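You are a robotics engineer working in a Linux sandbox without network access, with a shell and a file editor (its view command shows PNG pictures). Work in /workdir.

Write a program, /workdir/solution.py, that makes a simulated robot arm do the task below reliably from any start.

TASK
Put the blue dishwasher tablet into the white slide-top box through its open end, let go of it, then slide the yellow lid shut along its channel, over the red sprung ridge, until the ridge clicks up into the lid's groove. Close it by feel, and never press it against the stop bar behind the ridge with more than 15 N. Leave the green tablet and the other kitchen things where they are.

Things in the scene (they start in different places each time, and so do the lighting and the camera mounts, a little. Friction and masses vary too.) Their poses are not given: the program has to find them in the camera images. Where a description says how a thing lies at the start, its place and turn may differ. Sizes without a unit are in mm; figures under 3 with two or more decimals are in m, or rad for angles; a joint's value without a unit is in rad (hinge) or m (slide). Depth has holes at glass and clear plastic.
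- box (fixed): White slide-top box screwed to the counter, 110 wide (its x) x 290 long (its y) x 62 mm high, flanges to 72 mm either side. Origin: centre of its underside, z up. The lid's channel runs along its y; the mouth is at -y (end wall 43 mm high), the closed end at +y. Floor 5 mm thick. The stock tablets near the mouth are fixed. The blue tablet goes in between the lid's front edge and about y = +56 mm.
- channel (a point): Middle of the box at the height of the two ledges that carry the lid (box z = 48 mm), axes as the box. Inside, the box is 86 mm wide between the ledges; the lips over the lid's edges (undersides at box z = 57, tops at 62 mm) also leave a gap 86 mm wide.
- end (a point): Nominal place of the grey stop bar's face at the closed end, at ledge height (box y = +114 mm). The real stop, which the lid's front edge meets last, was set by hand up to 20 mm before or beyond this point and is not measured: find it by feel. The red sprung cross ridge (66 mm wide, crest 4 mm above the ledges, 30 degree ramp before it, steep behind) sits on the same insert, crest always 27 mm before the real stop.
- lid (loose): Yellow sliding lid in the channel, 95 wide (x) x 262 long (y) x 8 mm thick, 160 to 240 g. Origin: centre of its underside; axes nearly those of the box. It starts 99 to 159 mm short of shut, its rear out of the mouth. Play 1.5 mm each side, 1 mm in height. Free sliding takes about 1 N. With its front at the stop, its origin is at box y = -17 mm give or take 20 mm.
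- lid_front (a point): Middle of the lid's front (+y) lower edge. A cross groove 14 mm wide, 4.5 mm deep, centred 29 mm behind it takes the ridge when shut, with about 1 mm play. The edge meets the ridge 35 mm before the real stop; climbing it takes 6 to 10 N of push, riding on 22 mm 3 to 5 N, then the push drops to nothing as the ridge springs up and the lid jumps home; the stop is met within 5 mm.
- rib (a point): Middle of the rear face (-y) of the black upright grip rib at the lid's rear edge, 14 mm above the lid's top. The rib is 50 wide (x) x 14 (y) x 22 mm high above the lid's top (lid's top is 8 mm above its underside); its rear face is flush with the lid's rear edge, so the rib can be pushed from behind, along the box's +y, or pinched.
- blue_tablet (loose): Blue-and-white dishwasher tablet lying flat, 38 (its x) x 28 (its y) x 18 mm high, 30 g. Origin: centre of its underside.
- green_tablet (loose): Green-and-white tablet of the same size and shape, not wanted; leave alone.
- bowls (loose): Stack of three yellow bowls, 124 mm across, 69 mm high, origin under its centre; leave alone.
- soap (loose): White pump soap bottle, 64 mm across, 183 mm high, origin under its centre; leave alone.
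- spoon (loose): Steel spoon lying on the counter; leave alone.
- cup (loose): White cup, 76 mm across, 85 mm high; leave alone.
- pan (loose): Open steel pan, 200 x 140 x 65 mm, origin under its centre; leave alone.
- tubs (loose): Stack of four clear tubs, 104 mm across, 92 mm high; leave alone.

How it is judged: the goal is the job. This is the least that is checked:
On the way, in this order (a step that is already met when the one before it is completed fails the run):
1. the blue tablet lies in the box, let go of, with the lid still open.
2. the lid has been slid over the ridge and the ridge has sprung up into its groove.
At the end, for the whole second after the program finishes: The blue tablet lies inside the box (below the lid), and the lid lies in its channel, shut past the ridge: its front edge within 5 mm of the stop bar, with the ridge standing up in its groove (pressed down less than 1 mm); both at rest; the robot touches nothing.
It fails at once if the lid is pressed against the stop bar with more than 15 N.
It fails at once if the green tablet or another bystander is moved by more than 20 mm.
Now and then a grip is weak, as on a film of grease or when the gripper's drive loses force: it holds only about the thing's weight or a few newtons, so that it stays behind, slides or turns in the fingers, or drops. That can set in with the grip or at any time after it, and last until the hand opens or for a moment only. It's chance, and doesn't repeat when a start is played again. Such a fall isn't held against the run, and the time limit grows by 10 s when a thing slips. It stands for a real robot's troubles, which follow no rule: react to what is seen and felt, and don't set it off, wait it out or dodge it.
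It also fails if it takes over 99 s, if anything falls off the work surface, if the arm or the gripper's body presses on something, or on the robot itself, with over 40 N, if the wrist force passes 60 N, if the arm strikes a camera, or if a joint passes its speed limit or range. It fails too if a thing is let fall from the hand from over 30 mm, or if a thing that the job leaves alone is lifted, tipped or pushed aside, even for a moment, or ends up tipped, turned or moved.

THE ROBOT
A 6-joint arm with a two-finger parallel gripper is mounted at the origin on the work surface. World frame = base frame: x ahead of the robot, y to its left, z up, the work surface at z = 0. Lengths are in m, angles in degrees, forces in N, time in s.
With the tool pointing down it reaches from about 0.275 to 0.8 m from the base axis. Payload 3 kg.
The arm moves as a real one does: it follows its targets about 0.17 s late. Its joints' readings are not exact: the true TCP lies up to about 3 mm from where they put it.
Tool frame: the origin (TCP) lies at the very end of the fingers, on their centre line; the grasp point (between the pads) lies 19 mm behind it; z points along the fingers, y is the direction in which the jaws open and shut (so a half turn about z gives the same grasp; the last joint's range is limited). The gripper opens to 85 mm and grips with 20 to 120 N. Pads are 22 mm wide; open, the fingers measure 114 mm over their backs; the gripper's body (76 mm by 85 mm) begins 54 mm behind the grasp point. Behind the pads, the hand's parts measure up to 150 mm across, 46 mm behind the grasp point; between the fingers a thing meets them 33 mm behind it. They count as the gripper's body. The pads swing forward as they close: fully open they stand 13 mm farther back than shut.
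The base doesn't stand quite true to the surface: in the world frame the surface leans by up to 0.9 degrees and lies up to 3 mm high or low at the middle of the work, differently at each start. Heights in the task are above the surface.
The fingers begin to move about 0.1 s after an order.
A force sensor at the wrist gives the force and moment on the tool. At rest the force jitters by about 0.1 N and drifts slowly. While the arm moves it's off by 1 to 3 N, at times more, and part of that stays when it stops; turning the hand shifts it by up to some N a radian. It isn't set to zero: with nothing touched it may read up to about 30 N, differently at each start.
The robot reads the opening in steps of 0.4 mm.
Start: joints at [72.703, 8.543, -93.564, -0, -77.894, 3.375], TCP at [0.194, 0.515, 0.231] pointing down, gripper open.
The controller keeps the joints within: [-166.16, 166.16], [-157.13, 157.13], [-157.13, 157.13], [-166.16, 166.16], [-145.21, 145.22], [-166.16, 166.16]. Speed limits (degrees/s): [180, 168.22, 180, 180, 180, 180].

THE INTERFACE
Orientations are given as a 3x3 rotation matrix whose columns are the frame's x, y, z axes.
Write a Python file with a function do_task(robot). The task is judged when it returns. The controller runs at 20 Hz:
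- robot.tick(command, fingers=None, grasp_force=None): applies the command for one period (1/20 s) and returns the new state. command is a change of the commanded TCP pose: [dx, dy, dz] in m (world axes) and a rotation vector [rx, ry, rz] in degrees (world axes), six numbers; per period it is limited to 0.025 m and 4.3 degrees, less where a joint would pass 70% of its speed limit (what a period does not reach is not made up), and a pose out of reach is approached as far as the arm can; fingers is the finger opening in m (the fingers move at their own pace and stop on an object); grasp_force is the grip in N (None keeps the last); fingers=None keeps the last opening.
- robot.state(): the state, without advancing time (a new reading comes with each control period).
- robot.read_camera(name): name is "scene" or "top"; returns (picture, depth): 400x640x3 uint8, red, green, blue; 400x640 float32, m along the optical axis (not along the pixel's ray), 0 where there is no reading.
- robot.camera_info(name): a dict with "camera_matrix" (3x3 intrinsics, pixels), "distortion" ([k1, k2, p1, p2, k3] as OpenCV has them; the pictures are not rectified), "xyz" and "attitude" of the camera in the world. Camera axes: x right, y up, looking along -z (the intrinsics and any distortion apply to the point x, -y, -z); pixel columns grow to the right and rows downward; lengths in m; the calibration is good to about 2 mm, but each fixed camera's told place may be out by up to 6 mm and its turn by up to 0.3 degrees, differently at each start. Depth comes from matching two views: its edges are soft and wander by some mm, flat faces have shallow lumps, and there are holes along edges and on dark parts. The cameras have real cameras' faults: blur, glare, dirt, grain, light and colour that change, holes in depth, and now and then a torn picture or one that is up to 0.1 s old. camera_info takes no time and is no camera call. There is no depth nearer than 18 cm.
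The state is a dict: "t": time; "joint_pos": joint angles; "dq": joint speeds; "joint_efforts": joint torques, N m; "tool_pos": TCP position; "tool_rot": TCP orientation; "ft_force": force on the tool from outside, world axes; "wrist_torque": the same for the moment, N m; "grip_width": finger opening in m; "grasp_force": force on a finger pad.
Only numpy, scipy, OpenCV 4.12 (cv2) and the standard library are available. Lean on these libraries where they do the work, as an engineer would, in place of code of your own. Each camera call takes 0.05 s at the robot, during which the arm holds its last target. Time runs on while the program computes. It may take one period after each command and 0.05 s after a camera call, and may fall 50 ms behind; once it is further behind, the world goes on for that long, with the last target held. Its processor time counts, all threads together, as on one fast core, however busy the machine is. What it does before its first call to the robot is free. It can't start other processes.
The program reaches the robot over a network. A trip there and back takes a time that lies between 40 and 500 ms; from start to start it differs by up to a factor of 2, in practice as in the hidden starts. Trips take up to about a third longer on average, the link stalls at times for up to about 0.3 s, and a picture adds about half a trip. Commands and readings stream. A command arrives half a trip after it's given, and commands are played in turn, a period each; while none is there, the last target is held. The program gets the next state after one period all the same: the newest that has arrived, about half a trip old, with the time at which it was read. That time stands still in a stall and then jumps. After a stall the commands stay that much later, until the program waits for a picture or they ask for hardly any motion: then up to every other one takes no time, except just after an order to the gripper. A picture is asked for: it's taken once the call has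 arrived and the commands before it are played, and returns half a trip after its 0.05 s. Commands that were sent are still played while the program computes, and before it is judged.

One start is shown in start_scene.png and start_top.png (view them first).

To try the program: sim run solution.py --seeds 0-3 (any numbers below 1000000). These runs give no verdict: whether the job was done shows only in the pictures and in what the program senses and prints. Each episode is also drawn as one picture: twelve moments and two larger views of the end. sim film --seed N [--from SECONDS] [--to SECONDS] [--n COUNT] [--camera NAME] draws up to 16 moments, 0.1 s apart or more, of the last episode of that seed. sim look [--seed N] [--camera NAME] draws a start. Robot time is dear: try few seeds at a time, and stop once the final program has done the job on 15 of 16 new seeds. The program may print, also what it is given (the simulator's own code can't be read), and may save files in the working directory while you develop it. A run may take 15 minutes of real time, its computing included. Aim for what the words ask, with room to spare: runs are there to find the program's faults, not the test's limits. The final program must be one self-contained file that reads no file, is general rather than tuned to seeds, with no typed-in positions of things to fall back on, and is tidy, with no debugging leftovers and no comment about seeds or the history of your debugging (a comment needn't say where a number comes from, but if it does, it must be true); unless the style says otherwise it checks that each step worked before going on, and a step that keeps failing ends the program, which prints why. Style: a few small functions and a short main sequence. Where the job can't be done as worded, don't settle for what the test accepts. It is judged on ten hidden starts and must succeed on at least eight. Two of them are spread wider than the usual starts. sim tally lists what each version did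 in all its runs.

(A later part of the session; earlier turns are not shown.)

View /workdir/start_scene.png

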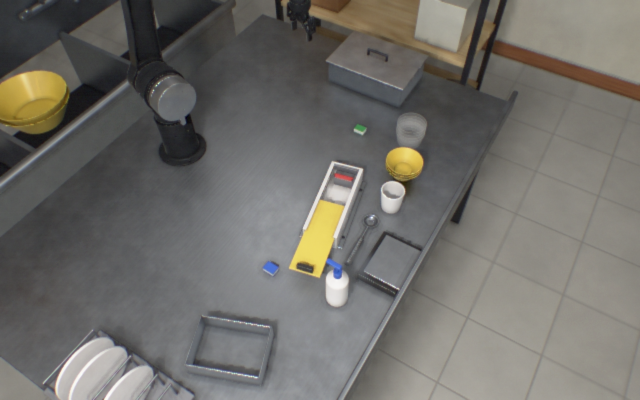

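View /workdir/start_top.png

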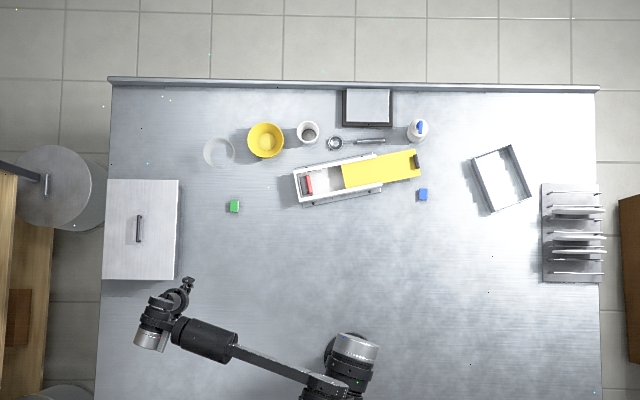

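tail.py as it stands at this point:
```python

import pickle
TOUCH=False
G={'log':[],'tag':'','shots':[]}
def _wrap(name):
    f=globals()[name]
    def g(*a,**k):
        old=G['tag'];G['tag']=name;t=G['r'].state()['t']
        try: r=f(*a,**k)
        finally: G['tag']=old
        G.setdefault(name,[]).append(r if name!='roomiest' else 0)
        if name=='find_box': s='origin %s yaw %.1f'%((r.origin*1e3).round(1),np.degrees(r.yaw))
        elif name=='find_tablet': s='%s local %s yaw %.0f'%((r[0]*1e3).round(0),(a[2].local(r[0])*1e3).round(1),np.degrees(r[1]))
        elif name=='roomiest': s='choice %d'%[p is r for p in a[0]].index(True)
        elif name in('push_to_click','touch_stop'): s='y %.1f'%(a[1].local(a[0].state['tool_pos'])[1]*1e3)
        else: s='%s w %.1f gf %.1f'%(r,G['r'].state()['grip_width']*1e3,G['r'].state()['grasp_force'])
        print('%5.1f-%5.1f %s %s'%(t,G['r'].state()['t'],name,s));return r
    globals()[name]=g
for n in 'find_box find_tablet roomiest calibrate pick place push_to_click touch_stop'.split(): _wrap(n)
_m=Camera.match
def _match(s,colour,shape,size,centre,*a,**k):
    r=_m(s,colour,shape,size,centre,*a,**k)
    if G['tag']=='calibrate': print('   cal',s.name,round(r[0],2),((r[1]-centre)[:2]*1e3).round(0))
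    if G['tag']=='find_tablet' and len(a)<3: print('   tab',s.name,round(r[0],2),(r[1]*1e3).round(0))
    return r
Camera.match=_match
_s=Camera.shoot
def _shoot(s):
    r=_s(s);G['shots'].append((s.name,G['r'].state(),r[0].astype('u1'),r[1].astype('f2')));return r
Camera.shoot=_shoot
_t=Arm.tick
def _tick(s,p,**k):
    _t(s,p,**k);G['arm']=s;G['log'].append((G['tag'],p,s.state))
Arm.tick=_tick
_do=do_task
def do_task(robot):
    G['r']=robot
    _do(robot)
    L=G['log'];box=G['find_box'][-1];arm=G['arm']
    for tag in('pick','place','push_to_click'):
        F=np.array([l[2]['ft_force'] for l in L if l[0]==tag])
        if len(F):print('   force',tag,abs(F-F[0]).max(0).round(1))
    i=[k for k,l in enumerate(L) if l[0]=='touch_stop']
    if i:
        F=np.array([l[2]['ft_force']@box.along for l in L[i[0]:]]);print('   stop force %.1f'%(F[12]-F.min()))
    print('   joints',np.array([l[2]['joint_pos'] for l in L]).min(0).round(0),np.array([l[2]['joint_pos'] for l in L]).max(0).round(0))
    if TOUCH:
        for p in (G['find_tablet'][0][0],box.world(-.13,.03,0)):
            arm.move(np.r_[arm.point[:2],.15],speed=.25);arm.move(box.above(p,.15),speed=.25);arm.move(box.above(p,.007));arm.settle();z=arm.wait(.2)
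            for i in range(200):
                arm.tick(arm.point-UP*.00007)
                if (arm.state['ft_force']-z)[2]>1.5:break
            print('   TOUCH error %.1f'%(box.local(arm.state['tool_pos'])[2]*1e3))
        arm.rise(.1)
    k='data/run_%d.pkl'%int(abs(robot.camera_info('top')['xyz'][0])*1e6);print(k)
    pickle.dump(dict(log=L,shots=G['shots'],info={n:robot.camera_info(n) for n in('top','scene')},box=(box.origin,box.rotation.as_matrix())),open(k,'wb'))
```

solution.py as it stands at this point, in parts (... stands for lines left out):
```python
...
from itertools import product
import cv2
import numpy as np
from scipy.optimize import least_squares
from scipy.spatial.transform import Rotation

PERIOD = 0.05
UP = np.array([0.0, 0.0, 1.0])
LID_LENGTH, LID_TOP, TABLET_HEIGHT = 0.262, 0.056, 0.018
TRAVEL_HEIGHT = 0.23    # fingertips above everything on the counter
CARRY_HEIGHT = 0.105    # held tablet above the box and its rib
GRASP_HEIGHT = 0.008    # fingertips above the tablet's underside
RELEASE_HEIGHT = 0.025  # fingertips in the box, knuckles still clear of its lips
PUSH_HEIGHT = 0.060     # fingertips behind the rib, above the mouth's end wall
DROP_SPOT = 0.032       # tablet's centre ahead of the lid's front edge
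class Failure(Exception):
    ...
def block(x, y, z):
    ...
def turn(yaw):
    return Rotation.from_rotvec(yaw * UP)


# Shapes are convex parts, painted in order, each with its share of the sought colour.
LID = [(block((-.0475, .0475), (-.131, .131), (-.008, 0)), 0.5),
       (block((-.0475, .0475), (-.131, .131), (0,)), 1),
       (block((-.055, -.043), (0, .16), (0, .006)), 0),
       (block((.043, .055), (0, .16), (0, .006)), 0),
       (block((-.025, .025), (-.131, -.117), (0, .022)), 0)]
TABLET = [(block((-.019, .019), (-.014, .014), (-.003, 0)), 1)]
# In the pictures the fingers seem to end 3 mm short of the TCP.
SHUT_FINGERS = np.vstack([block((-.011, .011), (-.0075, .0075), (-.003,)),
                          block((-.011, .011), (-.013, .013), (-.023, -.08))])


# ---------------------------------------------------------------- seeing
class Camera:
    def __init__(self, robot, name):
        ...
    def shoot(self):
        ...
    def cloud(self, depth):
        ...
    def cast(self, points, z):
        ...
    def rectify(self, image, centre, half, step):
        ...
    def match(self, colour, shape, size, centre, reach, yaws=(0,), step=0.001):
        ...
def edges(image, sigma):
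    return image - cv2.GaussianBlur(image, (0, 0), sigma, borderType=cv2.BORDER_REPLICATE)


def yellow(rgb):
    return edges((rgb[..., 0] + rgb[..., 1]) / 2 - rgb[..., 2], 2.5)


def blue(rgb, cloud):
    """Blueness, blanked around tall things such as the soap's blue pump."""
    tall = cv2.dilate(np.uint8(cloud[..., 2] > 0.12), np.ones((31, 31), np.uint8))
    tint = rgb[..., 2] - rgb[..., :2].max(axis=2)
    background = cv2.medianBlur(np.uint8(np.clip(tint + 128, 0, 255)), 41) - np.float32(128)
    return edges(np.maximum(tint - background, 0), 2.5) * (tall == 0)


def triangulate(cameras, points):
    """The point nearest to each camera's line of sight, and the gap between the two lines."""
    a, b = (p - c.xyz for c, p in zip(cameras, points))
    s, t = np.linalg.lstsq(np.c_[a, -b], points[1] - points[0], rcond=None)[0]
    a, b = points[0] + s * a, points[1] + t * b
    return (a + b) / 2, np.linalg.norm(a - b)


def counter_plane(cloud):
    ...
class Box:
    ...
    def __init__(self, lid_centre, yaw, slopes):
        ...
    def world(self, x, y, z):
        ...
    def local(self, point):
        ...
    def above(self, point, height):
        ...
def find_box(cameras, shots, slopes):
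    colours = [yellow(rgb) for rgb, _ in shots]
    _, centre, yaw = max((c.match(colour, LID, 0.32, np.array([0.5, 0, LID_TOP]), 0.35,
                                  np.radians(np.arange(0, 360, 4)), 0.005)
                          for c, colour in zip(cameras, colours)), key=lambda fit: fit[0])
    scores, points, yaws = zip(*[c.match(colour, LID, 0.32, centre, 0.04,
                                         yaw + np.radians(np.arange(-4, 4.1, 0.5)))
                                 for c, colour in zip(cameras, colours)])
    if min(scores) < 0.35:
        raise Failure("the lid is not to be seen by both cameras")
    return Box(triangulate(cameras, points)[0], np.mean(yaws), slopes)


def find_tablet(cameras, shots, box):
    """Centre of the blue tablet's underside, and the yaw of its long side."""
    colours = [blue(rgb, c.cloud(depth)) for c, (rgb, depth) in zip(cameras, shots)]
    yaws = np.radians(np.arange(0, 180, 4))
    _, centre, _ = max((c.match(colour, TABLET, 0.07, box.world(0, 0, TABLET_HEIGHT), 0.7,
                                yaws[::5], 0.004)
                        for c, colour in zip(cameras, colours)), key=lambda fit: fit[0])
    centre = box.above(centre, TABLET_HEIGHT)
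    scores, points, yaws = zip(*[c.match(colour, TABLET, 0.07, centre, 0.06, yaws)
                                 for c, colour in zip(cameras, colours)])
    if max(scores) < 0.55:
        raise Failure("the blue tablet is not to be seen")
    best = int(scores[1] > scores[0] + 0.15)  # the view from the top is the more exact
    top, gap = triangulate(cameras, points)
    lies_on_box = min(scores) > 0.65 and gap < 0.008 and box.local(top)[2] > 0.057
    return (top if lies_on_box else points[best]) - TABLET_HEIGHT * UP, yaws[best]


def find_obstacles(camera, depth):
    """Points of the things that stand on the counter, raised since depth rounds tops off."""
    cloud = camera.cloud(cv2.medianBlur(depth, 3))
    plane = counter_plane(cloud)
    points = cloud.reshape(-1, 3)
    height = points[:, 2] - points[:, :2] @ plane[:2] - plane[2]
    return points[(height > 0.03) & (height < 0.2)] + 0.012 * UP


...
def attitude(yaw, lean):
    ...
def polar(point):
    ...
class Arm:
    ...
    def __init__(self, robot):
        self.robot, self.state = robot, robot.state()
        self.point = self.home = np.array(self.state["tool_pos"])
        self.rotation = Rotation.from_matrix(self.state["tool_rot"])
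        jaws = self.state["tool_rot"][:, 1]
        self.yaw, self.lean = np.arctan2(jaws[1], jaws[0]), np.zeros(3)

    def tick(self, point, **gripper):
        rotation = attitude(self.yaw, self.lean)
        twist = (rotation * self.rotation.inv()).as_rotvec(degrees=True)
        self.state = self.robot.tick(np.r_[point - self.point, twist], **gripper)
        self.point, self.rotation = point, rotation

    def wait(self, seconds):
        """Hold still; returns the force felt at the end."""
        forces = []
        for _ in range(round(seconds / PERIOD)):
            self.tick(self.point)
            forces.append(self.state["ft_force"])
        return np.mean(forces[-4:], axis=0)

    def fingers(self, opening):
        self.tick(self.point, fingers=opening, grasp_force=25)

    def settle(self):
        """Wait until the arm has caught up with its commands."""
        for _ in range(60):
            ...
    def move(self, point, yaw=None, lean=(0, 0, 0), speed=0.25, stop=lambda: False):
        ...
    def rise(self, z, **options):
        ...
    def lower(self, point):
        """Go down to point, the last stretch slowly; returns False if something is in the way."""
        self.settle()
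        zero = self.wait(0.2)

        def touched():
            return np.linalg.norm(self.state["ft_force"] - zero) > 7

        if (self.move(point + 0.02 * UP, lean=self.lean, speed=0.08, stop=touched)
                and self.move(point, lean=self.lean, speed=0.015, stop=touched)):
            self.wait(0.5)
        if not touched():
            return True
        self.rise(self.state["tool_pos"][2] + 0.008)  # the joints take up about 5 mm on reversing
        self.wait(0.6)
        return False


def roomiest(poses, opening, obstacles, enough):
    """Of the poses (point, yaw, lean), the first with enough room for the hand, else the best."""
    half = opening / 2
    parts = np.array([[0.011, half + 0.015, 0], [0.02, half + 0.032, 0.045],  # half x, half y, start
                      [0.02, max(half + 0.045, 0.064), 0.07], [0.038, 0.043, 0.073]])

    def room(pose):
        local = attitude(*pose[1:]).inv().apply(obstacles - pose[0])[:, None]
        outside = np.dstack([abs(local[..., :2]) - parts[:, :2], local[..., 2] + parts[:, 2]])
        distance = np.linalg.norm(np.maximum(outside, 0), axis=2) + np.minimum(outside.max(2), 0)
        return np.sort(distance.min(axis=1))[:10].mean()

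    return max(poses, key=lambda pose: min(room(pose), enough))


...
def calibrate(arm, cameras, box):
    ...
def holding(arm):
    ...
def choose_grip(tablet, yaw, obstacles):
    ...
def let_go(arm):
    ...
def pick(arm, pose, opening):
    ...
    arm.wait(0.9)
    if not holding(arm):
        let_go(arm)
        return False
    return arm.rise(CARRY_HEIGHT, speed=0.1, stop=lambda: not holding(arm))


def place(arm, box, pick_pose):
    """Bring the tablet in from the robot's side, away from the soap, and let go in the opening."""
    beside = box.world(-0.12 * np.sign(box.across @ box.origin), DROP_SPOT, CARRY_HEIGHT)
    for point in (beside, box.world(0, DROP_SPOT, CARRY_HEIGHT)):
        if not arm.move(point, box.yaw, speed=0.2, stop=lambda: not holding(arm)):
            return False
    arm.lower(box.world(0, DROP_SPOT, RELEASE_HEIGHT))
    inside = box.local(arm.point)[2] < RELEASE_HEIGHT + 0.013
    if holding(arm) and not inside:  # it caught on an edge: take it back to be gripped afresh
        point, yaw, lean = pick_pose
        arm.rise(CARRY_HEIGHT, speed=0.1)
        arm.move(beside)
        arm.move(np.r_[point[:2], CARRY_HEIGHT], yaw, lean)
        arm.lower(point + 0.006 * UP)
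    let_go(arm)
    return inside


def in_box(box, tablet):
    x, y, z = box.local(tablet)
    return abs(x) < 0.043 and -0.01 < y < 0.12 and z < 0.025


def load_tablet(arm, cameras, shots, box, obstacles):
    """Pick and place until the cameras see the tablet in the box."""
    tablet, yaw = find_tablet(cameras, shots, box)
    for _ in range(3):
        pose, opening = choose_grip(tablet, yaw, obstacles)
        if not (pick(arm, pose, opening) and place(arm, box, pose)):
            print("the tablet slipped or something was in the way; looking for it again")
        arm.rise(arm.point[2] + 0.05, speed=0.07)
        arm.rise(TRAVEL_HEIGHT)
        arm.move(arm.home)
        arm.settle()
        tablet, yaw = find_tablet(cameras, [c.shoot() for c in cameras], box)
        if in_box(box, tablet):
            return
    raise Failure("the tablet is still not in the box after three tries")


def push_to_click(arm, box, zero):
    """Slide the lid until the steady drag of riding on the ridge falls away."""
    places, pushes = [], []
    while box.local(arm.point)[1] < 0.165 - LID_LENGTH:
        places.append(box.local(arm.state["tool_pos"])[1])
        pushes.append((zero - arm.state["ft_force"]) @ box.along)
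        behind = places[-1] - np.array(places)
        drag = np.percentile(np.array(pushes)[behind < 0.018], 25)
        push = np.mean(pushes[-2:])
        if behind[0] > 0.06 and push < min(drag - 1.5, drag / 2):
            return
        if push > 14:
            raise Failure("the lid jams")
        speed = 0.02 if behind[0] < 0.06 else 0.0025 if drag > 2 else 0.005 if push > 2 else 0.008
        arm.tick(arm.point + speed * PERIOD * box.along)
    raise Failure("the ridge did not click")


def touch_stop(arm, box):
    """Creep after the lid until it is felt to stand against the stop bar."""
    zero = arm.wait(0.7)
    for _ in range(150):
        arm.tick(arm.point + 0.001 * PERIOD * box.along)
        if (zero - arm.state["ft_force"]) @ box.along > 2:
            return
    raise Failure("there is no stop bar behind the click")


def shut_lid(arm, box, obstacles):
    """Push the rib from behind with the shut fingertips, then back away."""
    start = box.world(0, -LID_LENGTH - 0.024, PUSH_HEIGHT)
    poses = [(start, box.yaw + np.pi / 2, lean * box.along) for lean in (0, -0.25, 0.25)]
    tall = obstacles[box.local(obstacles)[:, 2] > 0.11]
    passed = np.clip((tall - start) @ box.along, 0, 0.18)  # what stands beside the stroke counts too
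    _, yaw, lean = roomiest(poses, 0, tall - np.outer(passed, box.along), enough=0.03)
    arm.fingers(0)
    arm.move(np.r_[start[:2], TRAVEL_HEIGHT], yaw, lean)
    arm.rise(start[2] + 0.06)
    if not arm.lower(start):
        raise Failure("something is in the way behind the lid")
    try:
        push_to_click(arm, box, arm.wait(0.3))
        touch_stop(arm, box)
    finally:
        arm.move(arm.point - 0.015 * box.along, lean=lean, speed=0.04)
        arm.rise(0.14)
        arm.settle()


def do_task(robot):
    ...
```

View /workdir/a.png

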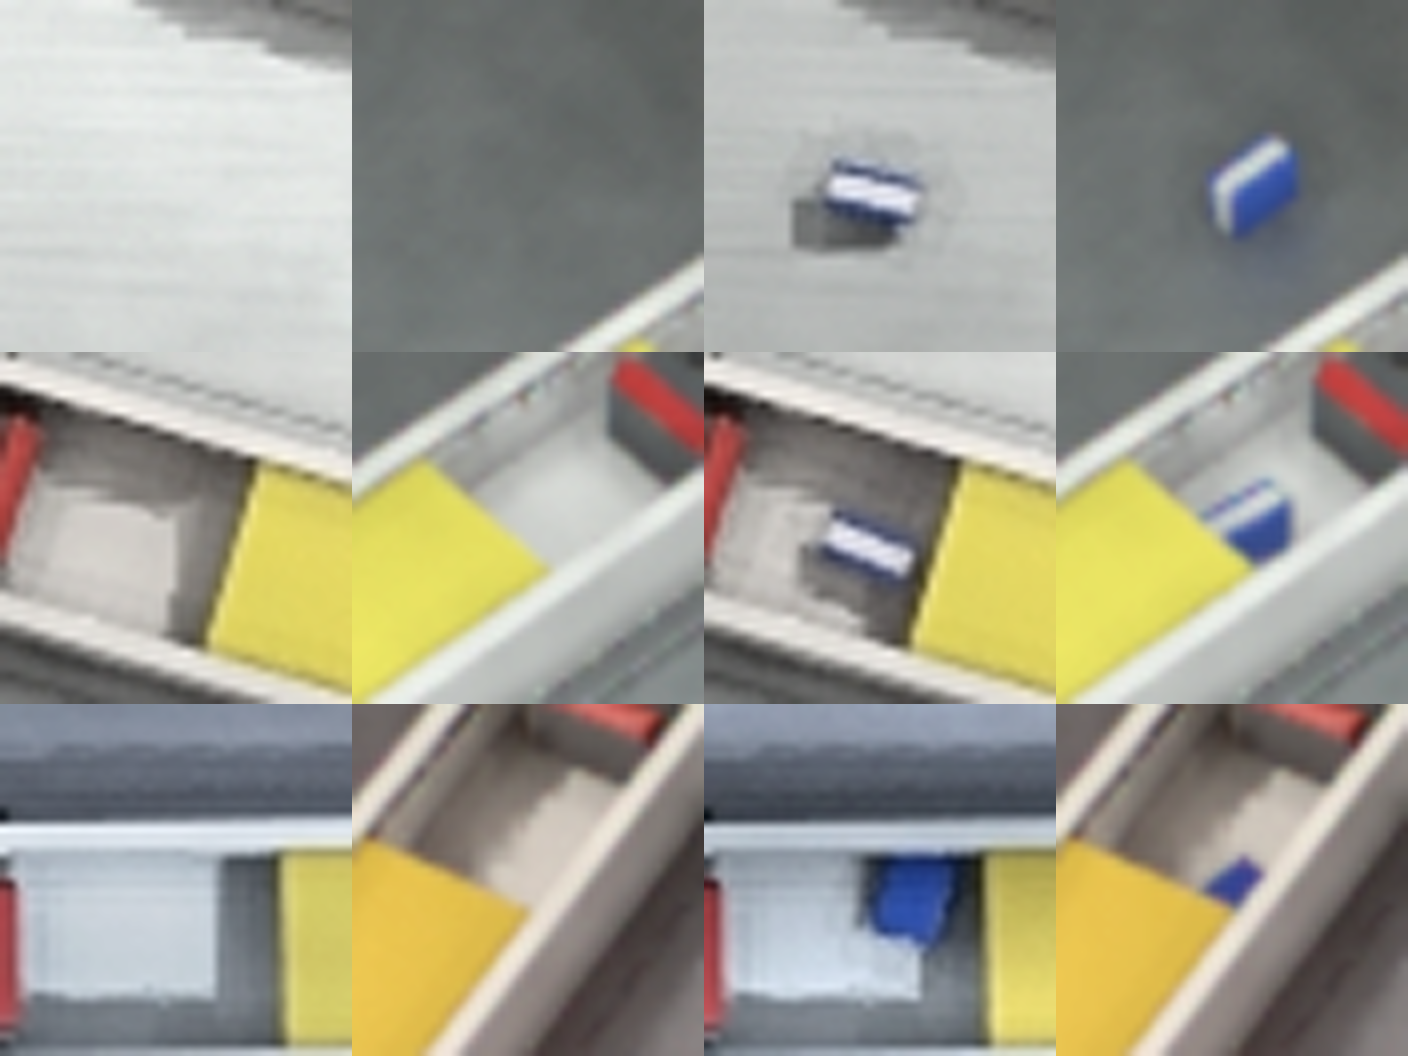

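```bash
cd /workdir; cat > v4.py <<'E'
import pickle,glob,cv2,numpy as np,sys
rows=[]
for f in sys.argv[1:] or sorted(glob.glob('data/run_*.pkl')):
    D=pickle.load(open(f,'rb'));o,R=D['box'];L=D['log']
    i=[k for k,l in enumerate(L) if l[0] in('push_to_click','touch_stop')]
    if not i:continue
    L=L[i[0]:i[-1]+14];z=L[0][2]['ft_force']
    im=np.full((150,900,3),255,'u1')
    for g in(0,5,10):cv2.line(im,(0,125-g*10),(900,125-g*10),(200,200,200))
    for t,p,s in L:
        y=((s['tool_pos']-o)@R)[1]*1e3;F=(z-s['ft_force'])@R[:,1]
        cv2.circle(im,(int((y+290)*5),int(125-F*10)),1,(0,0,0) if t=='push_to_click' else (0,0,255),-1)
    cv2.putText(im,f[9:-4],(5,15),0,.5,(255,0,0));rows.append(im)
if len(rows)%2:rows.append(rows[0]*0+255)
h=len(rows)//2
cv2.imwrite('a.png',np.hstack([np.vstack(rows[:h]),np.vstack(rows[h:])]))
E
python3 v4.py
```

View /workdir/a.png

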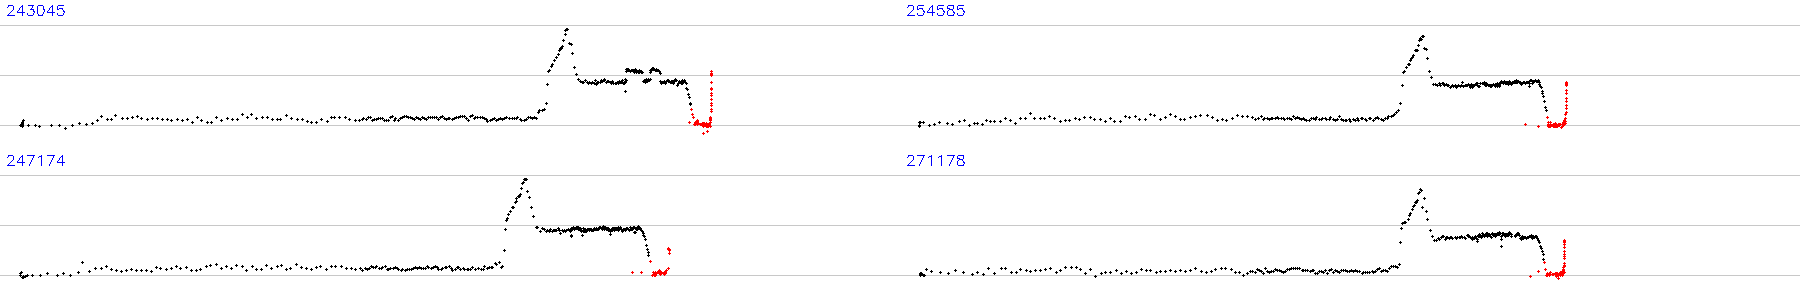

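```bash
cd /workdir; python3 - <<'E'
s=open('solution.py').read()
def rep(a,b):
    global s
    assert s.count(a)==1,a
    s=s.replace(a,b)
def between(a,b,new):
    global s
    s=s[:s.index(a)]+new+s[s.index(b):]
rep("LID_LENGTH, LID_TOP, TABLET_HEIGHT = 0.262, 0.056, 0.018","LID_LENGTH, LID_TOP = 0.262, 0.056")
rep("TABLET = [(block((-.019, .019), (-.014, .014), (-.003, 0)), 1)]",
"""# The tablet is white between two blue faces. It lies flat or, after a fall, on a side or an end.
TABLETS = [[(block((-.019, .019), (-.014, .014), (.015, .018)), 1)]] + [
    [(block((-x, x), (-.009, .009), (0, z)), 1), (block((-x, x), (-.005, .005), (z,)), 0)]
    for x, z in ((.019, .028), (.014, .038))]""")
between("def find_tablet","def find_obstacles",'''def find_tablet(cameras, shots, box):
    """Centre of the blue tablet's underside, and the yaw of its long side."""
    views = [(c, blue(rgb, c.cloud(depth))) for c, (rgb, depth) in zip(cameras, shots)]
    yaws = np.radians(np.arange(0, 180, 4))
    _, centre, _ = max((c.match(colour, shape, 0.088, box.origin, 0.7, yaws[::5], 0.004)
                        for c, colour in views for shape in TABLETS), key=lambda fit: fit[0])
    postures = [[c.match(colour, shape, 0.088, box.above(centre, 0), 0.06, yaws)
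                 for c, colour in views] for shape in TABLETS]
    scores, points, yaws = zip(*max(postures, key=lambda fits: 2 * fits[0][0] + fits[1][0]))
    if max(scores) < 0.55:
        raise Failure("the blue tablet is not to be seen")
    best = int(scores[1] > scores[0] + 0.15)  # the view from the top is the more exact
    crossing, gap = triangulate(cameras, points)
    lies_on_box = min(scores) > 0.65 and gap < 0.008 and box.local(crossing)[2] > 0.039
    return crossing if lies_on_box else points[best], yaws[best]


''')
rep("""        self.robot, self.state = robot, robot.state()
""","""        self.robot, self.state = robot, robot.state()
        self.forces = [self.state["ft_force"]]
""")
rep("""        self.point, self.rotation = point, rotation
""","""        self.point, self.rotation = point, rotation
        self.forces.append(self.state["ft_force"])

    def force(self, readings=3):
        return np.mean(self.forces[-readings:], axis=0)
""")
between("    def wait(","    def fingers",'''    def wait(self, seconds):
        for _ in range(round(seconds / PERIOD)):
            self.tick(self.point)

''')
rep("        zero = self.wait(0.2)\n","        zero = self.force()\n")
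rep('np.linalg.norm(self.state["ft_force"] - zero) > 7','np.linalg.norm(self.force(1) - zero) > 7')
rep("""def roomiest(""","""def roomiest(""")
rep('''        self.wait(0.6)
        return False
''','''        self.wait(0.6)
        return False

    def slide(self, direction, end, speed, stop):
        """Creep in a direction until level with the point end; returns False if stop() came first."""
        while (end - self.point) @ direction > 0:
            self.tick(self.point + speed * PERIOD * direction)
            if stop():
                return False
        return True
''')
between("def place(","def in_box",'''def place(arm, box):
    """Bring the tablet in from the robot's side, away from the soap, and let go in the opening."""
    for x in (-0.12 * np.sign(box.across @ box.origin), 0):
        if not arm.move(box.world(x, DROP_SPOT, CARRY_HEIGHT), box.yaw, speed=0.2,
                        stop=lambda: not holding(arm)):
            return False
    for _ in range(2):
        arm.lower(box.world(0, DROP_SPOT, RELEASE_HEIGHT))
        if box.local(arm.point)[2] < RELEASE_HEIGHT + 0.013:
            let_go(arm)
            return True
    raise Failure("the hand does not go down into the box")


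''')
rep("place(arm, box, pose)):","place(arm, box)):")
between("def push_to_click","def shut_lid",'''def push_home(arm, box):
    """Slide the lid up to the ridge, over it until it clicks, and lightly against the stop."""
    zero = arm.force(4)

    def push(readings=3):
        return (zero - arm.force(readings)) @ box.along

    def slide(mark, distance, speed, stop):
        return arm.slide(box.along, mark + distance * box.along, speed, stop)

    rear = box.world(0, -LID_LENGTH, 0)
    if not slide(rear, 0.036, 0.02, lambda: push(1) > 6):
        raise Failure("the lid jams in its channel")
    if slide(rear, 0.127, 0.008, lambda: push(1) > 3.5):
        raise Failure("the ridge is not to be felt")
    ridge = arm.state["tool_pos"]  # the stop lies about 32 mm beyond this
    if not slide(ridge, 0.02, 0.005, lambda: push() > 14):
        raise Failure("the lid does not climb the ridge")
    riding = push(10)
    slide(ridge, 0.031, 0.0025, lambda: push() < min(riding - 1.5, riding / 2))
    arm.wait(0.7)
    free = push()
    if free > riding - 1.5:
        raise Failure("the ridge did not click")
    if slide(ridge, 0.038, 0.001, lambda: push(1) > free + 2):
        raise Failure("there is no stop bar behind the click")


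''')
rep("""        push_to_click(arm, box, arm.wait(0.3))
        touch_stop(arm, box)
""","""        push_home(arm, box)
""")
rep("if min(scores) < 0.35:","if min(scores) < 0.45:")
open('solution.py','w').write(s)

t=open('tail.py').read()
t=t.replace("push_to_click touch_stop'","push_home'").replace("name in('push_to_click','touch_stop')","name=='push_home'").replace("'place','push_to_click')","'place','push_home')")
t=t.replace("""    i=[k for k,l in enumerate(L) if l[0]=='touch_stop']
    if i:
        F=np.array([l[2]['ft_force']@box.along for l in L[i[0]:]]);print('   stop force %.1f'%(F[12]-F.min()))""","""    i=[k for k,l in enumerate(L) if l[0]=='push_home']
    if i:
        F=np.array([l[2]['ft_force']@box.along for l in L[i[-1]-15:i[-1]+20]]);print('   stop force %.1f'%(L[i[0]][2]['ft_force']@box.along-F.min()))""")
open('tail.py','w').write(t)
E
cat > t3.py <<'E'
import pickle,glob,cv2,numpy as np,time,solution as S
cv2.setNumThreads(1)
m0=S.Camera.match;log=[]
def m(s,*a,**k):
    r=m0(s,*a,**k);log.append(r[0]);return r
S.Camera.match=m
for f in sorted(glob.glob('data/run_*.pkl')):
    D=pickle.load(open(f,'rb'))
    class F:
        def camera_info(s,n):return D['info'][n]
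    cams=[S.Camera(F(),n) for n in('top','scene')]
    for n,s,im,dp in D['shots'][2:6]:
        c=cams[n=='scene'];c.xyz+=s['tool_pos']-m0(c,-S.yellow(im.astype('f4')),[(S.SHUT_FINGERS@s['tool_rot'].T,1)],.044,s['tool_pos'],.028)[1]
    sh=[[a.astype('f4'),b.astype('f4')] for _,_,a,b in D['shots']]
    R=D['box'][1];box=S.find_box(cams,sh[:2],-R[:2,2])
    for i in [0]+list(range(6,len(sh),2)):
        log.clear();t=time.time();p,y=S.find_tablet(cams,sh[i:i+2],box)
        print(f[9:-4],i,np.round(log[:6],2),np.round(log[6:],2),(box.local(p)*1e3).round(),round(np.degrees(y)),'%.2f'%(time.time()-t))
E
python3 t3.py; python3 t2.py | sed 's/.*green/green/' | awk '{print}' | cut -c1-220
```

```text
227946 0 [0.72 0.57 0.56 0.69 0.39 0.49] [0.88 0.91 0.45 0.45 0.54 0.44] [  17. -371.    0.] 100 0.33
227946 6 [0.82 0.42 0.44 0.79 0.41 0.45] [0.93 0.85 0.5  0.51 0.48 0.49] [  -5. -144.   56.] 92 0.30
227946 8 [0.69 0.57 0.55 0.5  0.49 0.56] [0.84 0.76 0.4  0.53 0.44 0.62] [ 2. 34.  0.] 172 0.32
234553 0 [0.73 0.47 0.52 0.72 0.63 0.66] [0.88 0.86 0.45 0.73 0.51 0.46] [-139.  218.    0.] 40 0.30
234553 6 [0.46 0.51 0.55 0.41 0.65 0.59] [0.61 0.46 0.67 0.73 0.66 0.58] [-162.   52.    0.] 80 0.31
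234553 8 [0.54 0.48 0.55 0.44 0.47 0.42] [0.72 0.55 0.69 0.57 0.67 0.47] [ 1. 30. -0.] 68 0.33
243045 0 [0.67 0.58 0.56 0.62 0.36 0.47] [0.77 0.89 0.39 0.47 0.42 0.52] [ -57. -562.    0.] 164 0.33
243045 6 [0.71 0.58 0.56 0.47 0.43 0.47] [0.89 0.56 0.49 0.46 0.52 0.51] [ 0. 29.  0.] 68 0.32
243088 0 [0.73 0.5  0.5  0.69 0.39 0.5 ] [0.87 0.85 0.48 0.45 0.52 0.67] [147. 304.   0.] 96 0.31
243088 6 [0.67 0.5  0.53 0.35 0.46 0.4 ] [0.84 0.39 0.44 0.55 0.5  0.49] [27. 32.  0.] 164 0.31
247174 0 [0.74 0.6  0.61 0.66 0.48 0.55] [0.88 0.91 0.46 0.51 0.54 0.62] [-216. -575.    0.] 136 0.29
247174 6 [0.73 0.64 0.64 0.46 0.53 0.49] [0.87 0.52 0.48 0.53 0.45 0.53] [-1. 35.  0.] 116 0.29
254585 0 [0.69 0.53 0.52 0.57 0.46 0.59] [0.87 0.9  0.46 0.5  0.52 0.62] [-148. -539.    0.] 68 0.30
254585 6 [0.7  0.53 0.55 0.48 0.56 0.46] [0.86 0.55 0.43 0.65 0.5  0.46] [ 3. 33.  0.] 8 0.30
271178 0 [0.71 0.61 0.59 0.65 0.43 0.58] [0.87 0.87 0.45 0.46 0.53 0.44] [-317. -528.    0.] 124 0.34
271178 6 [0.76 0.61 0.6  0.39 0.52 0.43] [0.87 0.44 0.46 0.45 0.45 0.43] [ 6. 30.  0.] 100 0.34
green [0.61 0.3  0.39 0.52 0.39 0.52 0.78 0.82 0.4  0.45 0.46 0.43] [ -28. -398.   -0.] false [0.32 0.58 0.55 0.35 0.31 0.29 0.36 0.42 0.58 0.33 0.59 0.31]
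green [0.72 0.34 0.4  0.63 0.39 0.47 0.83 0.74 0.45 0.46 0.43 0.48] [ 73. 272.   0.] false [0.27 0.46 0.49 0.28 0.33 0.29 0.31 0.29 0.51 0.35 0.53 0.29]
green [0.73 0.33 0.46 0.69 0.58 0.66 0.86 0.82 0.45 0.69 0.51 0.5 ] [-115.  335.    0.] false [0.34 0.5  0.53 0.34 0.41 0.36 0.37 0.4  0.57 0.48 0.62 0.4 ]
green [0.56 0.28 0.31 0.43 0.53 0.49 0.72 0.55 0.38 0.47 0.44 0.47] [-110.  251.    0.] false [0.29 0.45 0.49 0.26 0.34 0.32 0.31 0.16 0.5  0.21 0.5  0.17]
green [0.72 0.42 0.41 0.56 0.61 0.57 0.86 0.83 0.46 0.51 0.42 0.64] [ -41. -405.   -0.] false [0.36 0.55 0.5  0.36 0.42 0.37 0.38 0.19 0.53 0.24 0.54 0.22]
green [0.7  0.42 0.44 0.5  0.54 0.58 0.87 0.7  0.49 0.48 0.44 0.71] [   9. -516.    0.] false [0.41 0.57 0.58 0.32 0.31 0.28 0.4  0.31 0.6  0.3  0.57 0.25]
green [0.72 0.36 0.45 0.47 0.43 0.52 0.88 0.81 0.48 0.41 0.51 0.4 ] [  25. -371.   -0.] false [0.37 0.6  0.55 0.34 0.32 0.29 0.37 0.31 0.56 0.3  0.55 0.26]
green [0.7  0.36 0.44 0.62 0.6  0.62 0.87 0.79 0.43 0.69 0.54 0.48] [-94. 226.   0.] false [0.33 0.5  0.55 0.25 0.29 0.26 0.34 0.21 0.6  0.22 0.57 0.17]
green [0.6  0.3  0.3  0.59 0.41 0.56 0.79 0.74 0.45 0.43 0.42 0.62] [-97. 195.  -0.] false [0.35 0.49 0.48 0.32 0.33 0.3  0.4  0.08 0.46 0.11 0.42 0.07]
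green [0.65 0.31 0.42 0.62 0.5  0.55 0.84 0.76 0.44 0.58 0.46 0.48] [-85. 418.  -0.] false [0.38 0.6  0.56 0.28 0.31 0.28 0.38 0.33 0.55 0.3  0.54 0.28]
green [0.58 0.27 0.31 0.53 0.37 0.54 0.77 0.8  0.39 0.43 0.48 0.49] [ 139. -410.   -0.] false [0.35 0.5  0.5  0.27 0.28 0.23 0.35 0.26 0.5  0.28 0.52 0.22]
green [0.69 0.32 0.43 0.61 0.43 0.52 0.83 0.74 0.46 0.48 0.46 0.47] [-245.  326.   -0.] false [0.32 0.58 0.52 0.35 0.35 0.32 0.37 0.33 0.6  0.3  0.58 0.26]
green [0.73 0.4  0.45 0.55 0.3  0.48 0.87 0.85 0.45 0.46 0.52 0.53] [  32. -421.    0.] false [0.35 0.51 0.51 0.3  0.3  0.25 0.37 0.32 0.6  0.28 0.65 0.27]
green [0.56 0.29 0.37 0.59 0.55 0.66 0.76 0.88 0.42 0.43 0.45 0.43] [   7. -387.   -0.] false [0.35 0.55 0.55 0.36 0.38 0.33 0.36 0.4  0.56 0.34 0.57 0.32]
green [0.68 0.35 0.38 0.55 0.53 0.56 0.85 0.73 0.46 0.56 0.5  0.48] [ 40. 238.   0.] false [0.34 0.61 0.61 0.34 0.48 0.41 0.37 0.37 0.61 0.49 0.6  0.39]
green [0.6  0.25 0.31 0.43 0.44 0.56 0.76 0.65 0.39 0.37 0.38 0.52] [ -10. -303.    0.] false [0.32 0.5  0.55 0.27 0.28 0.32 0.32 0.14 0.51 0.19 0.52 0.15]
green [0.7  0.32 0.42 0.63 0.45 0.53 0.85 0.8  0.46 0.49 0.47 0.52] [ -0. 292.  -0.] false [0.34 0.54 0.53 0.34 0.38 0.34 0.38 0.35 0.55 0.43 0.56 0.35]
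green [0.75 0.35 0.45 0.52 0.53 0.61 0.86 0.66 0.45 0.55 0.52 0.51] [-99. 375.   0.] false [0.34 0.53 0.47 0.35 0.38 0.34 0.33 0.25 0.51 0.27 0.51 0.24]
green [0.72 0.33 0.45 0.49 0.54 0.57 0.86 0.61 0.44 0.53 0.53 0.5 ] [ 24. 261.  -0.] false [0.31 0.55 0.55 0.39 0.41 0.32 0.36 0.25 0.59 0.33 0.58 0.26]
green [0.66 0.31 0.39 0.62 0.63 0.57 0.79 0.79 0.4  0.68 0.45 0.43] [  1. 223.   0.] false [0.24 0.44 0.43 0.37 0.42 0.38 0.26 0.38 0.43 0.43 0.43 0.38]
green [0.61 0.28 0.37 0.54 0.56 0.61 0.76 0.81 0.41 0.47 0.37 0.65] [  -9. -440.   -0.] false [0.28 0.51 0.45 0.34 0.39 0.33 0.33 0.39 0.49 0.35 0.48 0.28]
green [0.72 0.35 0.43 0.58 0.58 0.6  0.86 0.73 0.44 0.64 0.51 0.46] [-99. 243.   0.] false [0.41 0.61 0.63 0.27 0.29 0.24 0.41 0.24 0.61 0.26 0.6  0.21]
green [0.67 0.33 0.39 0.66 0.6  0.61 0.85 0.8  0.45 0.68 0.49 0.48] [-62. 260.  -0.] false [0.3  0.41 0.44 0.31 0.34 0.3  0.31 0.21 0.46 0.19 0.48 0.16]
green [0.71 0.3  0.42 0.52 0.5  0.58 0.83 0.75 0.44 0.35 0.43 0.49] [  -3. -377.    0.] false [0.38 0.59 0.56 0.26 0.3  0.29 0.4  0.25 0.58 0.23 0.57 0.2 ]
```

```bash
cd /workdir; cat > t4.py <<'E'
import pickle,glob,cv2,numpy as np,solution as S
def peaks(c,rgb,dp):
    col=S.blue(rgb,c.cloud(dp));ctr=np.array([.5,0,.018])
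    o=cv2.GaussianBlur(c.rectify(col,ctr,175,.004),(0,0),2);out=[]
    for i in range(2):
        _,v,_,p=cv2.minMaxLoc(o);out.append('%5.1f (%4d %4d)'%(v,500+(p[0]-175)*4,(p[1]-175)*4));cv2.circle(o,p,10,0,-1)
    return ' '.join(out)
for f in sorted(glob.glob('data/c*.pkl')):
    d=pickle.load(open(f,'rb'))
    class F:
        def camera_info(s,n):return d[n+'_info']
    print(f[5:-4],' | '.join(peaks(S.Camera(F(),n),*[np.median(x[:3],0).astype('f4') for x in zip(*d[n])]) for n in('top','scene')))
for f in sorted(glob.glob('data/run_*.pkl')):
    D=pickle.load(open(f,'rb'))
    class F:
        def camera_info(s,n):return D['info'][n]
    for i in range(6,len(D['shots']),2):
        print(f[5:-4],' | '.join(peaks(S.Camera(F(),n),a.astype('f4'),b.astype('f4')) for n,_,a,b in D['shots'][i:i+2]))
E
python3 t4.py
```

```text
c0_238680  13.6 ( 456  376)   3.7 ( 552  -80) |  17.9 ( 444  384)   4.1 ( 604  -72)
c1_266933  12.5 ( 424 -480)   3.0 ( 496   36) |   7.1 ( 436 -492)   4.0 ( 236  680)
c2_219434  11.7 ( 564 -332)   4.3 ( 552  -56) |  10.6 ( 568 -324)   5.3 ( 624  -24)
c3_252398  10.6 ( 536 -236)   2.8 ( 556   56) |   8.5 ( 524 -232)   3.0 ( 920   52)
c4_244893  13.7 ( 424  428)   4.2 ( 424    8) |  16.2 ( 412  428)   8.0 ( 484  676)
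c5_258507  11.7 ( 512  396)   4.7 ( 544   12) |  11.7 ( 508  404)   3.9 ( 608   20)
cx_212641  20.1 ( 504  276)   4.6 ( 408  -88) |  15.1 ( 500  288)   3.1 ( 468  -72)
cx_222014  16.7 ( 556 -264)   2.5 ( 508   16) |   8.5 ( 568 -264)   2.8 ( 268  672)
cx_225778   6.5 ( 420 -276)   3.2 ( 428  -96) |  11.5 ( 432 -272)   3.5 ( 240  652)
cx_227946  15.8 ( 424 -364)   4.4 ( 416  -96) |  12.5 ( 428 -380)   3.5 ( 484 -104)
cx_234553  13.6 ( 428  312)   3.3 ( 440  -28) |  16.3 ( 440  312)   2.9 ( 508  -36)
cx_243045   7.6 ( 432 -488)   3.4 ( 544  -64) |   9.9 ( 416 -472)   3.4 ( 608  -48)
cx_243088  12.1 ( 604  352)   4.8 ( 512  -56) |  13.2 ( 616  352)   3.5 ( 300  652)
cx_245401  11.5 ( 456  340)   4.3 ( 528 -100) |  21.5 ( 444  336)   4.5 ( 584  -96)
cx_247174  13.7 ( 524 -444)   3.8 ( 600   40) |  12.2 ( 520 -436)   6.2 ( 664   92)
cx_251164  13.4 ( 432  392)   3.7 ( 528 -196) |  12.1 ( 436  404)   2.5 ( 440  676)
cx_254585  13.0 ( 448 -472)   4.3 ( 516  -56) |  10.4 ( 440 -468)   5.2 ( 576  -20)
cx_263519   6.8 ( 456 -356)   3.7 ( 548  -68) |   9.2 ( 464 -364)   5.5 ( 328  684)
cx_271178  15.1 ( 384 -460)   4.5 ( 592  -20) |   8.4 ( 372 -452)   6.6 ( 276  688)
cx_279884   7.6 ( 476 -344)   2.3 ( 512   20) |  14.7 ( 484 -340)   9.2 ( 228  660)
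cx_291509  12.0 ( 528  364)   3.0 ( 576  -36) |  19.0 ( 516  360)   3.9 ( 636  -28)
cx_297973  11.7 ( 396 -424)   5.2 ( 548   12) |   6.4 ( 404 -424)   3.0 ( 932 -136)
cx_299412  13.8 ( 484 -316)   3.1 ( 448   12) |   8.2 ( 484 -300)   4.5 ( -20  -84)
cx_301089  13.0 ( 452  348)   4.9 ( 536  -88) |  11.3 ( 440  344)   2.1 ( 980  204)
run_227946  38.5 ( 448 -144)   1.5 (1020   92) |  28.1 ( 424 -116)   2.3 ( 540  652)
run_227946  16.3 ( 488   40)   4.5 ( 416  -96) |  14.0 ( 488   28)   3.3 ( 484 -104)
run_234553   3.3 ( 440  -28)   3.2 ( 360  160) |  11.5 ( 380  152)   2.9 ( 508  -36)
run_234553   4.1 ( 512   92)   3.1 ( 440  -28) |  11.0 ( 528   96)   3.0 ( 508  -36)
run_243045  18.9 ( 620   76)   3.4 ( 544  -64) |  18.5 ( 616   96)   3.1 ( 608  -48)
run_243088  14.7 ( 484   76)   3.8 ( 512  -56) |  13.4 ( 488   88)   3.4 ( 300  652)
run_247174  15.9 ( 604  200)   4.0 ( 600   40) |  27.9 ( 596  212)   5.6 ( 664   92)
run_254585  16.3 ( 540  108)   4.4 ( 516  -56) |  21.1 ( 532  120)   5.3 ( 576  -20)
run_271178  19.4 ( 608  140)   4.5 ( 592  -20) |   9.0 ( 592  160)   6.8 ( 324  688)
```

```bash
cd /workdir; python3 - <<'E'
s=open('solution.py').read()
a=s.index('def blue(');b=s.index('def triangulate')
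s=s[:a]+'''def blue(rgb, cloud):
    """Blueness beyond the light's own tint, blanked around tall things such as the soap's pump."""
    tall = cv2.dilate(np.uint8(cloud[..., 2] > 0.12), np.ones((31, 31), np.uint8))
    tint = rgb[..., 2] - rgb[..., :2].max(axis=2)
    return edges(np.maximum(tint, np.median(tint)), 2.5) * (tall == 0)


'''+s[b:]
open('solution.py','w').write(s)
E
python3 t4.py; python3 t3.py;  python3 t2.py | sed 's/.*green/green/'
```

```text
c0_238680  13.6 ( 456  376)   1.0 ( 952  656) |  18.0 ( 444  384)   2.0 ( 284  592)
c1_266933  12.5 ( 424 -480)   0.8 ( 932  656) |   7.2 ( 436 -492)   3.6 ( 236  680)
c2_219434  11.7 ( 564 -332)   1.8 ( 936  644) |  10.6 ( 568 -324)   3.4 ( 932  316)
c3_252398  10.6 ( 536 -236)   0.5 ( 948  524) |   8.7 ( 524 -232)   3.0 ( 920   52)
c4_244893  13.7 ( 424  428)   1.7 ( 828    8) |  16.4 ( 412  428)   8.5 ( 484  676)
c5_258507  11.8 ( 512  396)   0.8 ( 932 -424) |  11.8 ( 508  404)   2.0 ( 744   28)
cx_212641  20.1 ( 504  276)   1.2 ( 956  228) |  15.1 ( 500  288)   1.7 ( 432  212)
cx_222014  16.7 ( 556 -264)   1.8 ( 932 -204) |   8.6 ( 568 -264)   1.8 ( 268  672)
cx_225778   6.5 ( 420 -276)   3.5 ( 432  -96) |  11.6 ( 432 -272)   3.0 ( 240  656)
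cx_227946  15.8 ( 424 -364)   0.6 ( 488  136) |  12.6 ( 428 -368)   2.3 ( 540  652)
cx_234553  13.6 ( 428  312)   0.8 ( 932 -528) |  16.4 ( 440  312)   1.0 ( 288  588)
cx_243045   7.5 ( 432 -488)   2.2 ( 660  700) |   9.9 ( 416 -472)   1.9 ( 540  668)
cx_243088  12.1 ( 604  352)   2.1 ( 824 -124) |  13.2 ( 616  352)   3.1 ( 348  656)
cx_245401  11.5 ( 456  340)   0.7 ( 288 -652) |  21.6 ( 444  336)   2.0 ( 980  204)
cx_247174  13.7 ( 524 -444)   1.1 ( 936 -152) |  12.4 ( 520 -436)   3.5 ( 264  672)
cx_251164  13.4 ( 432  392)   1.2 ( 428 -700) |  12.2 ( 436  404)   2.8 ( 540  672)
cx_254585  13.0 ( 448 -472)   0.8 ( 940  640) |  10.6 ( 440 -468)   2.4 ( 928    4)
cx_263519   6.9 ( 456 -356)   0.8 ( 932  576) |   9.3 ( 464 -364)   5.9 ( 328  684)
cx_271178  15.2 ( 384 -460)   1.7 ( 940 -388) |   8.4 ( 372 -452)   6.1 ( 276  688)
cx_279884   7.6 ( 476 -344)   0.7 ( 940 -576) |  14.9 ( 484 -340)   7.5 ( 460  656)
cx_291509  12.1 ( 528  364)   1.4 ( 632  220) |  19.0 ( 516  360)   4.1 ( 488  676)
cx_297973  11.8 ( 400 -424)   1.4 ( 944  584) |   6.4 ( 404 -424)   2.8 ( 932 -136)
cx_299412  13.8 ( 484 -316)   1.5 ( 688  684) |   8.2 ( 484 -300)   4.4 ( -20  -84)
cx_301089  13.0 ( 452  348)   0.9 ( 724  684) |  11.3 ( 440  344)   1.2 ( 928   48)
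run_227946  21.0 ( 448 -140)   0.6 ( 492  132) |  15.6 ( 424 -120)   2.3 ( 540  652)
run_227946  15.8 ( 488   40)   0.6 ( 516  128) |  14.1 ( 488   28)   2.4 ( 540  652)
run_234553   3.2 ( 360  160)   0.8 ( 932 -516) |  11.5 ( 380  152)   1.1 ( 292  588)
run_234553   3.5 ( 512   92)   0.7 ( 932 -540) |  11.0 ( 528   96)   1.0 ( 296  588)
run_243045  16.3 ( 620   76)   2.3 ( 660  700) |  15.5 ( 616   96)   1.9 ( 232  668)
run_243088  14.7 ( 484   76)   1.8 ( 824 -124) |  12.7 ( 488   88)   3.0 ( 348  656)
run_247174  15.6 ( 604  200)   0.9 ( 796 -552) |  25.9 ( 596  212)   5.4 (-200  468)
run_254585  15.7 ( 540  108)   0.7 ( 940  408) |  18.6 ( 532  120)   2.4 ( 928    4)
run_271178  19.2 ( 608  140)   1.6 ( 852  700) |   7.2 ( 324  684)   6.8 ( 596  160)
227946 0 [0.72 0.34 0.38 0.69 0.39 0.49] [0.88 0.91 0.45 0.45 0.54 0.44] [  17. -371.    0.] 100 0.29
227946 6 [0.54 0.33 0.36 0.54 0.38 0.48] [0.66 0.83 0.41 0.42 0.54 0.53] [  -6. -144.   56.] 92 0.31
227946 8 [0.68 0.31 0.44 0.5  0.49 0.56] [0.84 0.77 0.4  0.53 0.45 0.62] [ 2. 34.  0.] 172 0.31
234553 0 [0.73 0.36 0.44 0.73 0.63 0.66] [0.88 0.86 0.45 0.73 0.51 0.46] [-139.  218.    0.] 40 0.29
234553 6 [0.46 0.51 0.55 0.41 0.65 0.59] [0.61 0.46 0.67 0.74 0.66 0.58] [-162.   52.    0.] 80 0.28
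234553 8 [0.46 0.46 0.53 0.44 0.47 0.42] [0.68 0.55 0.7  0.58 0.69 0.47] [ 1. 31. -0.] 68 0.28
243045 0 [0.68 0.3  0.42 0.63 0.36 0.47] [0.77 0.89 0.39 0.47 0.42 0.53] [ -57. -562.    0.] 164 0.28
243045 6 [0.54 0.3  0.36 0.41 0.42 0.49] [0.83 0.53 0.46 0.44 0.55 0.48] [ 0. 29.  0.] 68 0.28
243088 0 [0.74 0.35 0.4  0.69 0.39 0.5 ] [0.86 0.84 0.48 0.45 0.52 0.67] [147. 304.   0.] 96 0.29
243088 6 [0.68 0.33 0.45 0.34 0.45 0.38] [0.83 0.38 0.44 0.54 0.5  0.48] [27. 32.  0.] 164 0.28
247174 0 [0.74 0.37 0.44 0.66 0.37 0.54] [0.88 0.9  0.46 0.5  0.54 0.61] [-216. -575.    0.] 136 0.30
247174 6 [0.7  0.32 0.38 0.45 0.54 0.49] [0.87 0.53 0.48 0.5  0.46 0.52] [-1. 35.  0.] 116 0.30
254585 0 [0.69 0.31 0.38 0.57 0.46 0.59] [0.87 0.89 0.46 0.5  0.52 0.61] [-148. -539.    0.] 68 0.30
254585 6 [0.66 0.32 0.41 0.5  0.53 0.43] [0.87 0.52 0.44 0.61 0.52 0.45] [ 3. 33.  0.] 8 0.28
271178 0 [0.71 0.33 0.38 0.65 0.42 0.58] [0.85 0.87 0.44 0.46 0.52 0.44] [-317. -528.    0.] 124 0.28
271178 6 [0.76 0.32 0.38 0.39 0.48 0.39] [0.87 0.43 0.46 0.41 0.45 0.39] [ 6. 30.  0.] 100 0.29
green [0.61 0.3  0.39 0.51 0.39 0.52 0.78 0.82 0.4  0.45 0.45 0.43] [ -28. -398.   -0.] false [0.14 0.15 0.16 0.22 0.28 0.26 0.11 0.22 0.13 0.24 0.12 0.26]
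green [0.71 0.32 0.4  0.62 0.38 0.47 0.83 0.73 0.45 0.46 0.44 0.47] [ 73. 272.   0.] false [0.11 0.13 0.13 0.26 0.29 0.26 0.03 0.28 0.05 0.4  0.05 0.33]
green [0.7  0.32 0.46 0.69 0.58 0.67 0.86 0.82 0.45 0.69 0.53 0.5 ] [-115.  335.    0.] false [0.32 0.27 0.26 0.28 0.38 0.37 0.07 0.29 0.06 0.42 0.06 0.42]
green [0.52 0.25 0.31 0.42 0.53 0.5  0.71 0.56 0.38 0.46 0.45 0.47] [-110.  251.    0.] false [0.08 0.14 0.14 0.28 0.34 0.32 0.06 0.27 0.06 0.41 0.06 0.38]
green [0.65 0.42 0.41 0.56 0.61 0.57 0.87 0.83 0.47 0.52 0.44 0.64] [ -41. -405.   -0.] false [0.27 0.28 0.24 0.36 0.43 0.38 0.05 0.36 0.04 0.36 0.03 0.29]
green [0.7  0.33 0.44 0.51 0.54 0.53 0.88 0.64 0.49 0.48 0.45 0.73] [   9. -516.    0.] false [0.19 0.14 0.14 0.27 0.31 0.3  0.09 0.24 0.06 0.31 0.07 0.29]
green [0.73 0.36 0.45 0.47 0.42 0.51 0.87 0.81 0.48 0.41 0.51 0.4 ] [  25. -371.   -0.] false [0.2  0.27 0.25 0.22 0.24 0.21 0.16 0.15 0.32 0.2  0.25 0.22]
green [0.69 0.36 0.44 0.62 0.6  0.62 0.87 0.78 0.43 0.68 0.54 0.47] [-94. 226.   0.] false [0.31 0.34 0.31 0.22 0.28 0.26 0.27 0.1  0.4  0.15 0.31 0.14]
green [0.6  0.27 0.3  0.59 0.41 0.56 0.79 0.74 0.45 0.43 0.42 0.63] [-97. 195.  -0.] false [0.38 0.49 0.49 0.3  0.31 0.29 0.42 0.1  0.46 0.13 0.41 0.09]
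green [0.65 0.31 0.42 0.62 0.5  0.55 0.83 0.76 0.44 0.58 0.46 0.49] [-85. 418.  -0.] false [0.09 0.12 0.11 0.26 0.3  0.28 0.07 0.22 0.06 0.31 0.06 0.29]
green [0.58 0.27 0.31 0.53 0.37 0.54 0.77 0.81 0.39 0.44 0.48 0.49] [ 139. -410.   -0.] false [0.09 0.12 0.12 0.17 0.2  0.17 0.05 0.19 0.1  0.24 0.09 0.2 ]
green [0.69 0.31 0.43 0.6  0.43 0.53 0.83 0.74 0.46 0.49 0.46 0.47] [-245.  326.   -0.] false [0.2  0.23 0.22 0.25 0.29 0.22 0.19 0.25 0.27 0.34 0.2  0.32]
green [0.62 0.36 0.44 0.55 0.3  0.48 0.85 0.86 0.44 0.46 0.55 0.53] [  32. -421.    0.] false [0.3  0.23 0.21 0.31 0.31 0.28 0.08 0.32 0.13 0.25 0.1  0.25]
green [0.56 0.29 0.37 0.6  0.54 0.65 0.75 0.88 0.42 0.43 0.45 0.43] [   7. -387.   -0.] false [0.14 0.12 0.11 0.29 0.35 0.31 0.04 0.36 0.05 0.37 0.05 0.36]
green [0.68 0.31 0.38 0.55 0.52 0.56 0.86 0.73 0.46 0.56 0.51 0.48] [ 41. 238.  -0.] false [0.14 0.17 0.17 0.32 0.37 0.3  0.12 0.29 0.1  0.3  0.11 0.29]
green [0.6  0.24 0.32 0.45 0.44 0.56 0.76 0.66 0.39 0.37 0.38 0.51] [ -10. -303.    0.] false [0.17 0.18 0.18 0.28 0.29 0.33 0.1  0.24 0.09 0.4  0.09 0.33]
green [0.7  0.32 0.42 0.63 0.45 0.53 0.85 0.8  0.46 0.49 0.47 0.52] [ -0. 292.  -0.] false [0.15 0.15 0.14 0.27 0.33 0.26 0.11 0.26 0.1  0.4  0.1  0.37]
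green [0.73 0.34 0.46 0.52 0.53 0.61 0.86 0.66 0.45 0.55 0.53 0.51] [-99. 374.   0.] false [0.11 0.2  0.19 0.35 0.39 0.34 0.   0.39 0.   0.34 0.   0.35]
green [0.72 0.33 0.45 0.49 0.54 0.57 0.86 0.62 0.44 0.53 0.53 0.51] [ 24. 261.  -0.] false [0.21 0.22 0.22 0.3  0.41 0.33 0.   0.32 0.   0.28 0.   0.3 ]
green [0.66 0.32 0.4  0.61 0.64 0.57 0.79 0.79 0.41 0.68 0.47 0.43] [  1. 223.   0.] false [0.11 0.11 0.09 0.35 0.39 0.31 0.01 0.34 0.01 0.3  0.01 0.3 ]
green [0.61 0.28 0.36 0.54 0.55 0.6  0.75 0.81 0.4  0.47 0.36 0.64] [  -9. -440.   -0.] false [0.23 0.16 0.17 0.32 0.37 0.33 0.11 0.29 0.12 0.43 0.11 0.41]
green [0.71 0.33 0.43 0.58 0.58 0.6  0.87 0.73 0.45 0.64 0.52 0.46] [-99. 243.   0.] false [0.21 0.16 0.16 0.24 0.29 0.23 0.16 0.26 0.18 0.47 0.17 0.43]
green [0.66 0.33 0.39 0.66 0.6  0.61 0.86 0.8  0.45 0.68 0.5  0.48] [-62. 260.  -0.] false [0.17 0.17 0.19 0.31 0.34 0.29 0.05 0.35 0.06 0.51 0.05 0.4 ]
green [0.71 0.3  0.42 0.53 0.5  0.57 0.83 0.75 0.44 0.35 0.43 0.48] [  -3. -377.    0.] false [0.09 0.12 0.12 0.2  0.25 0.2  0.09 0.2  0.14 0.23 0.12 0.24]
```

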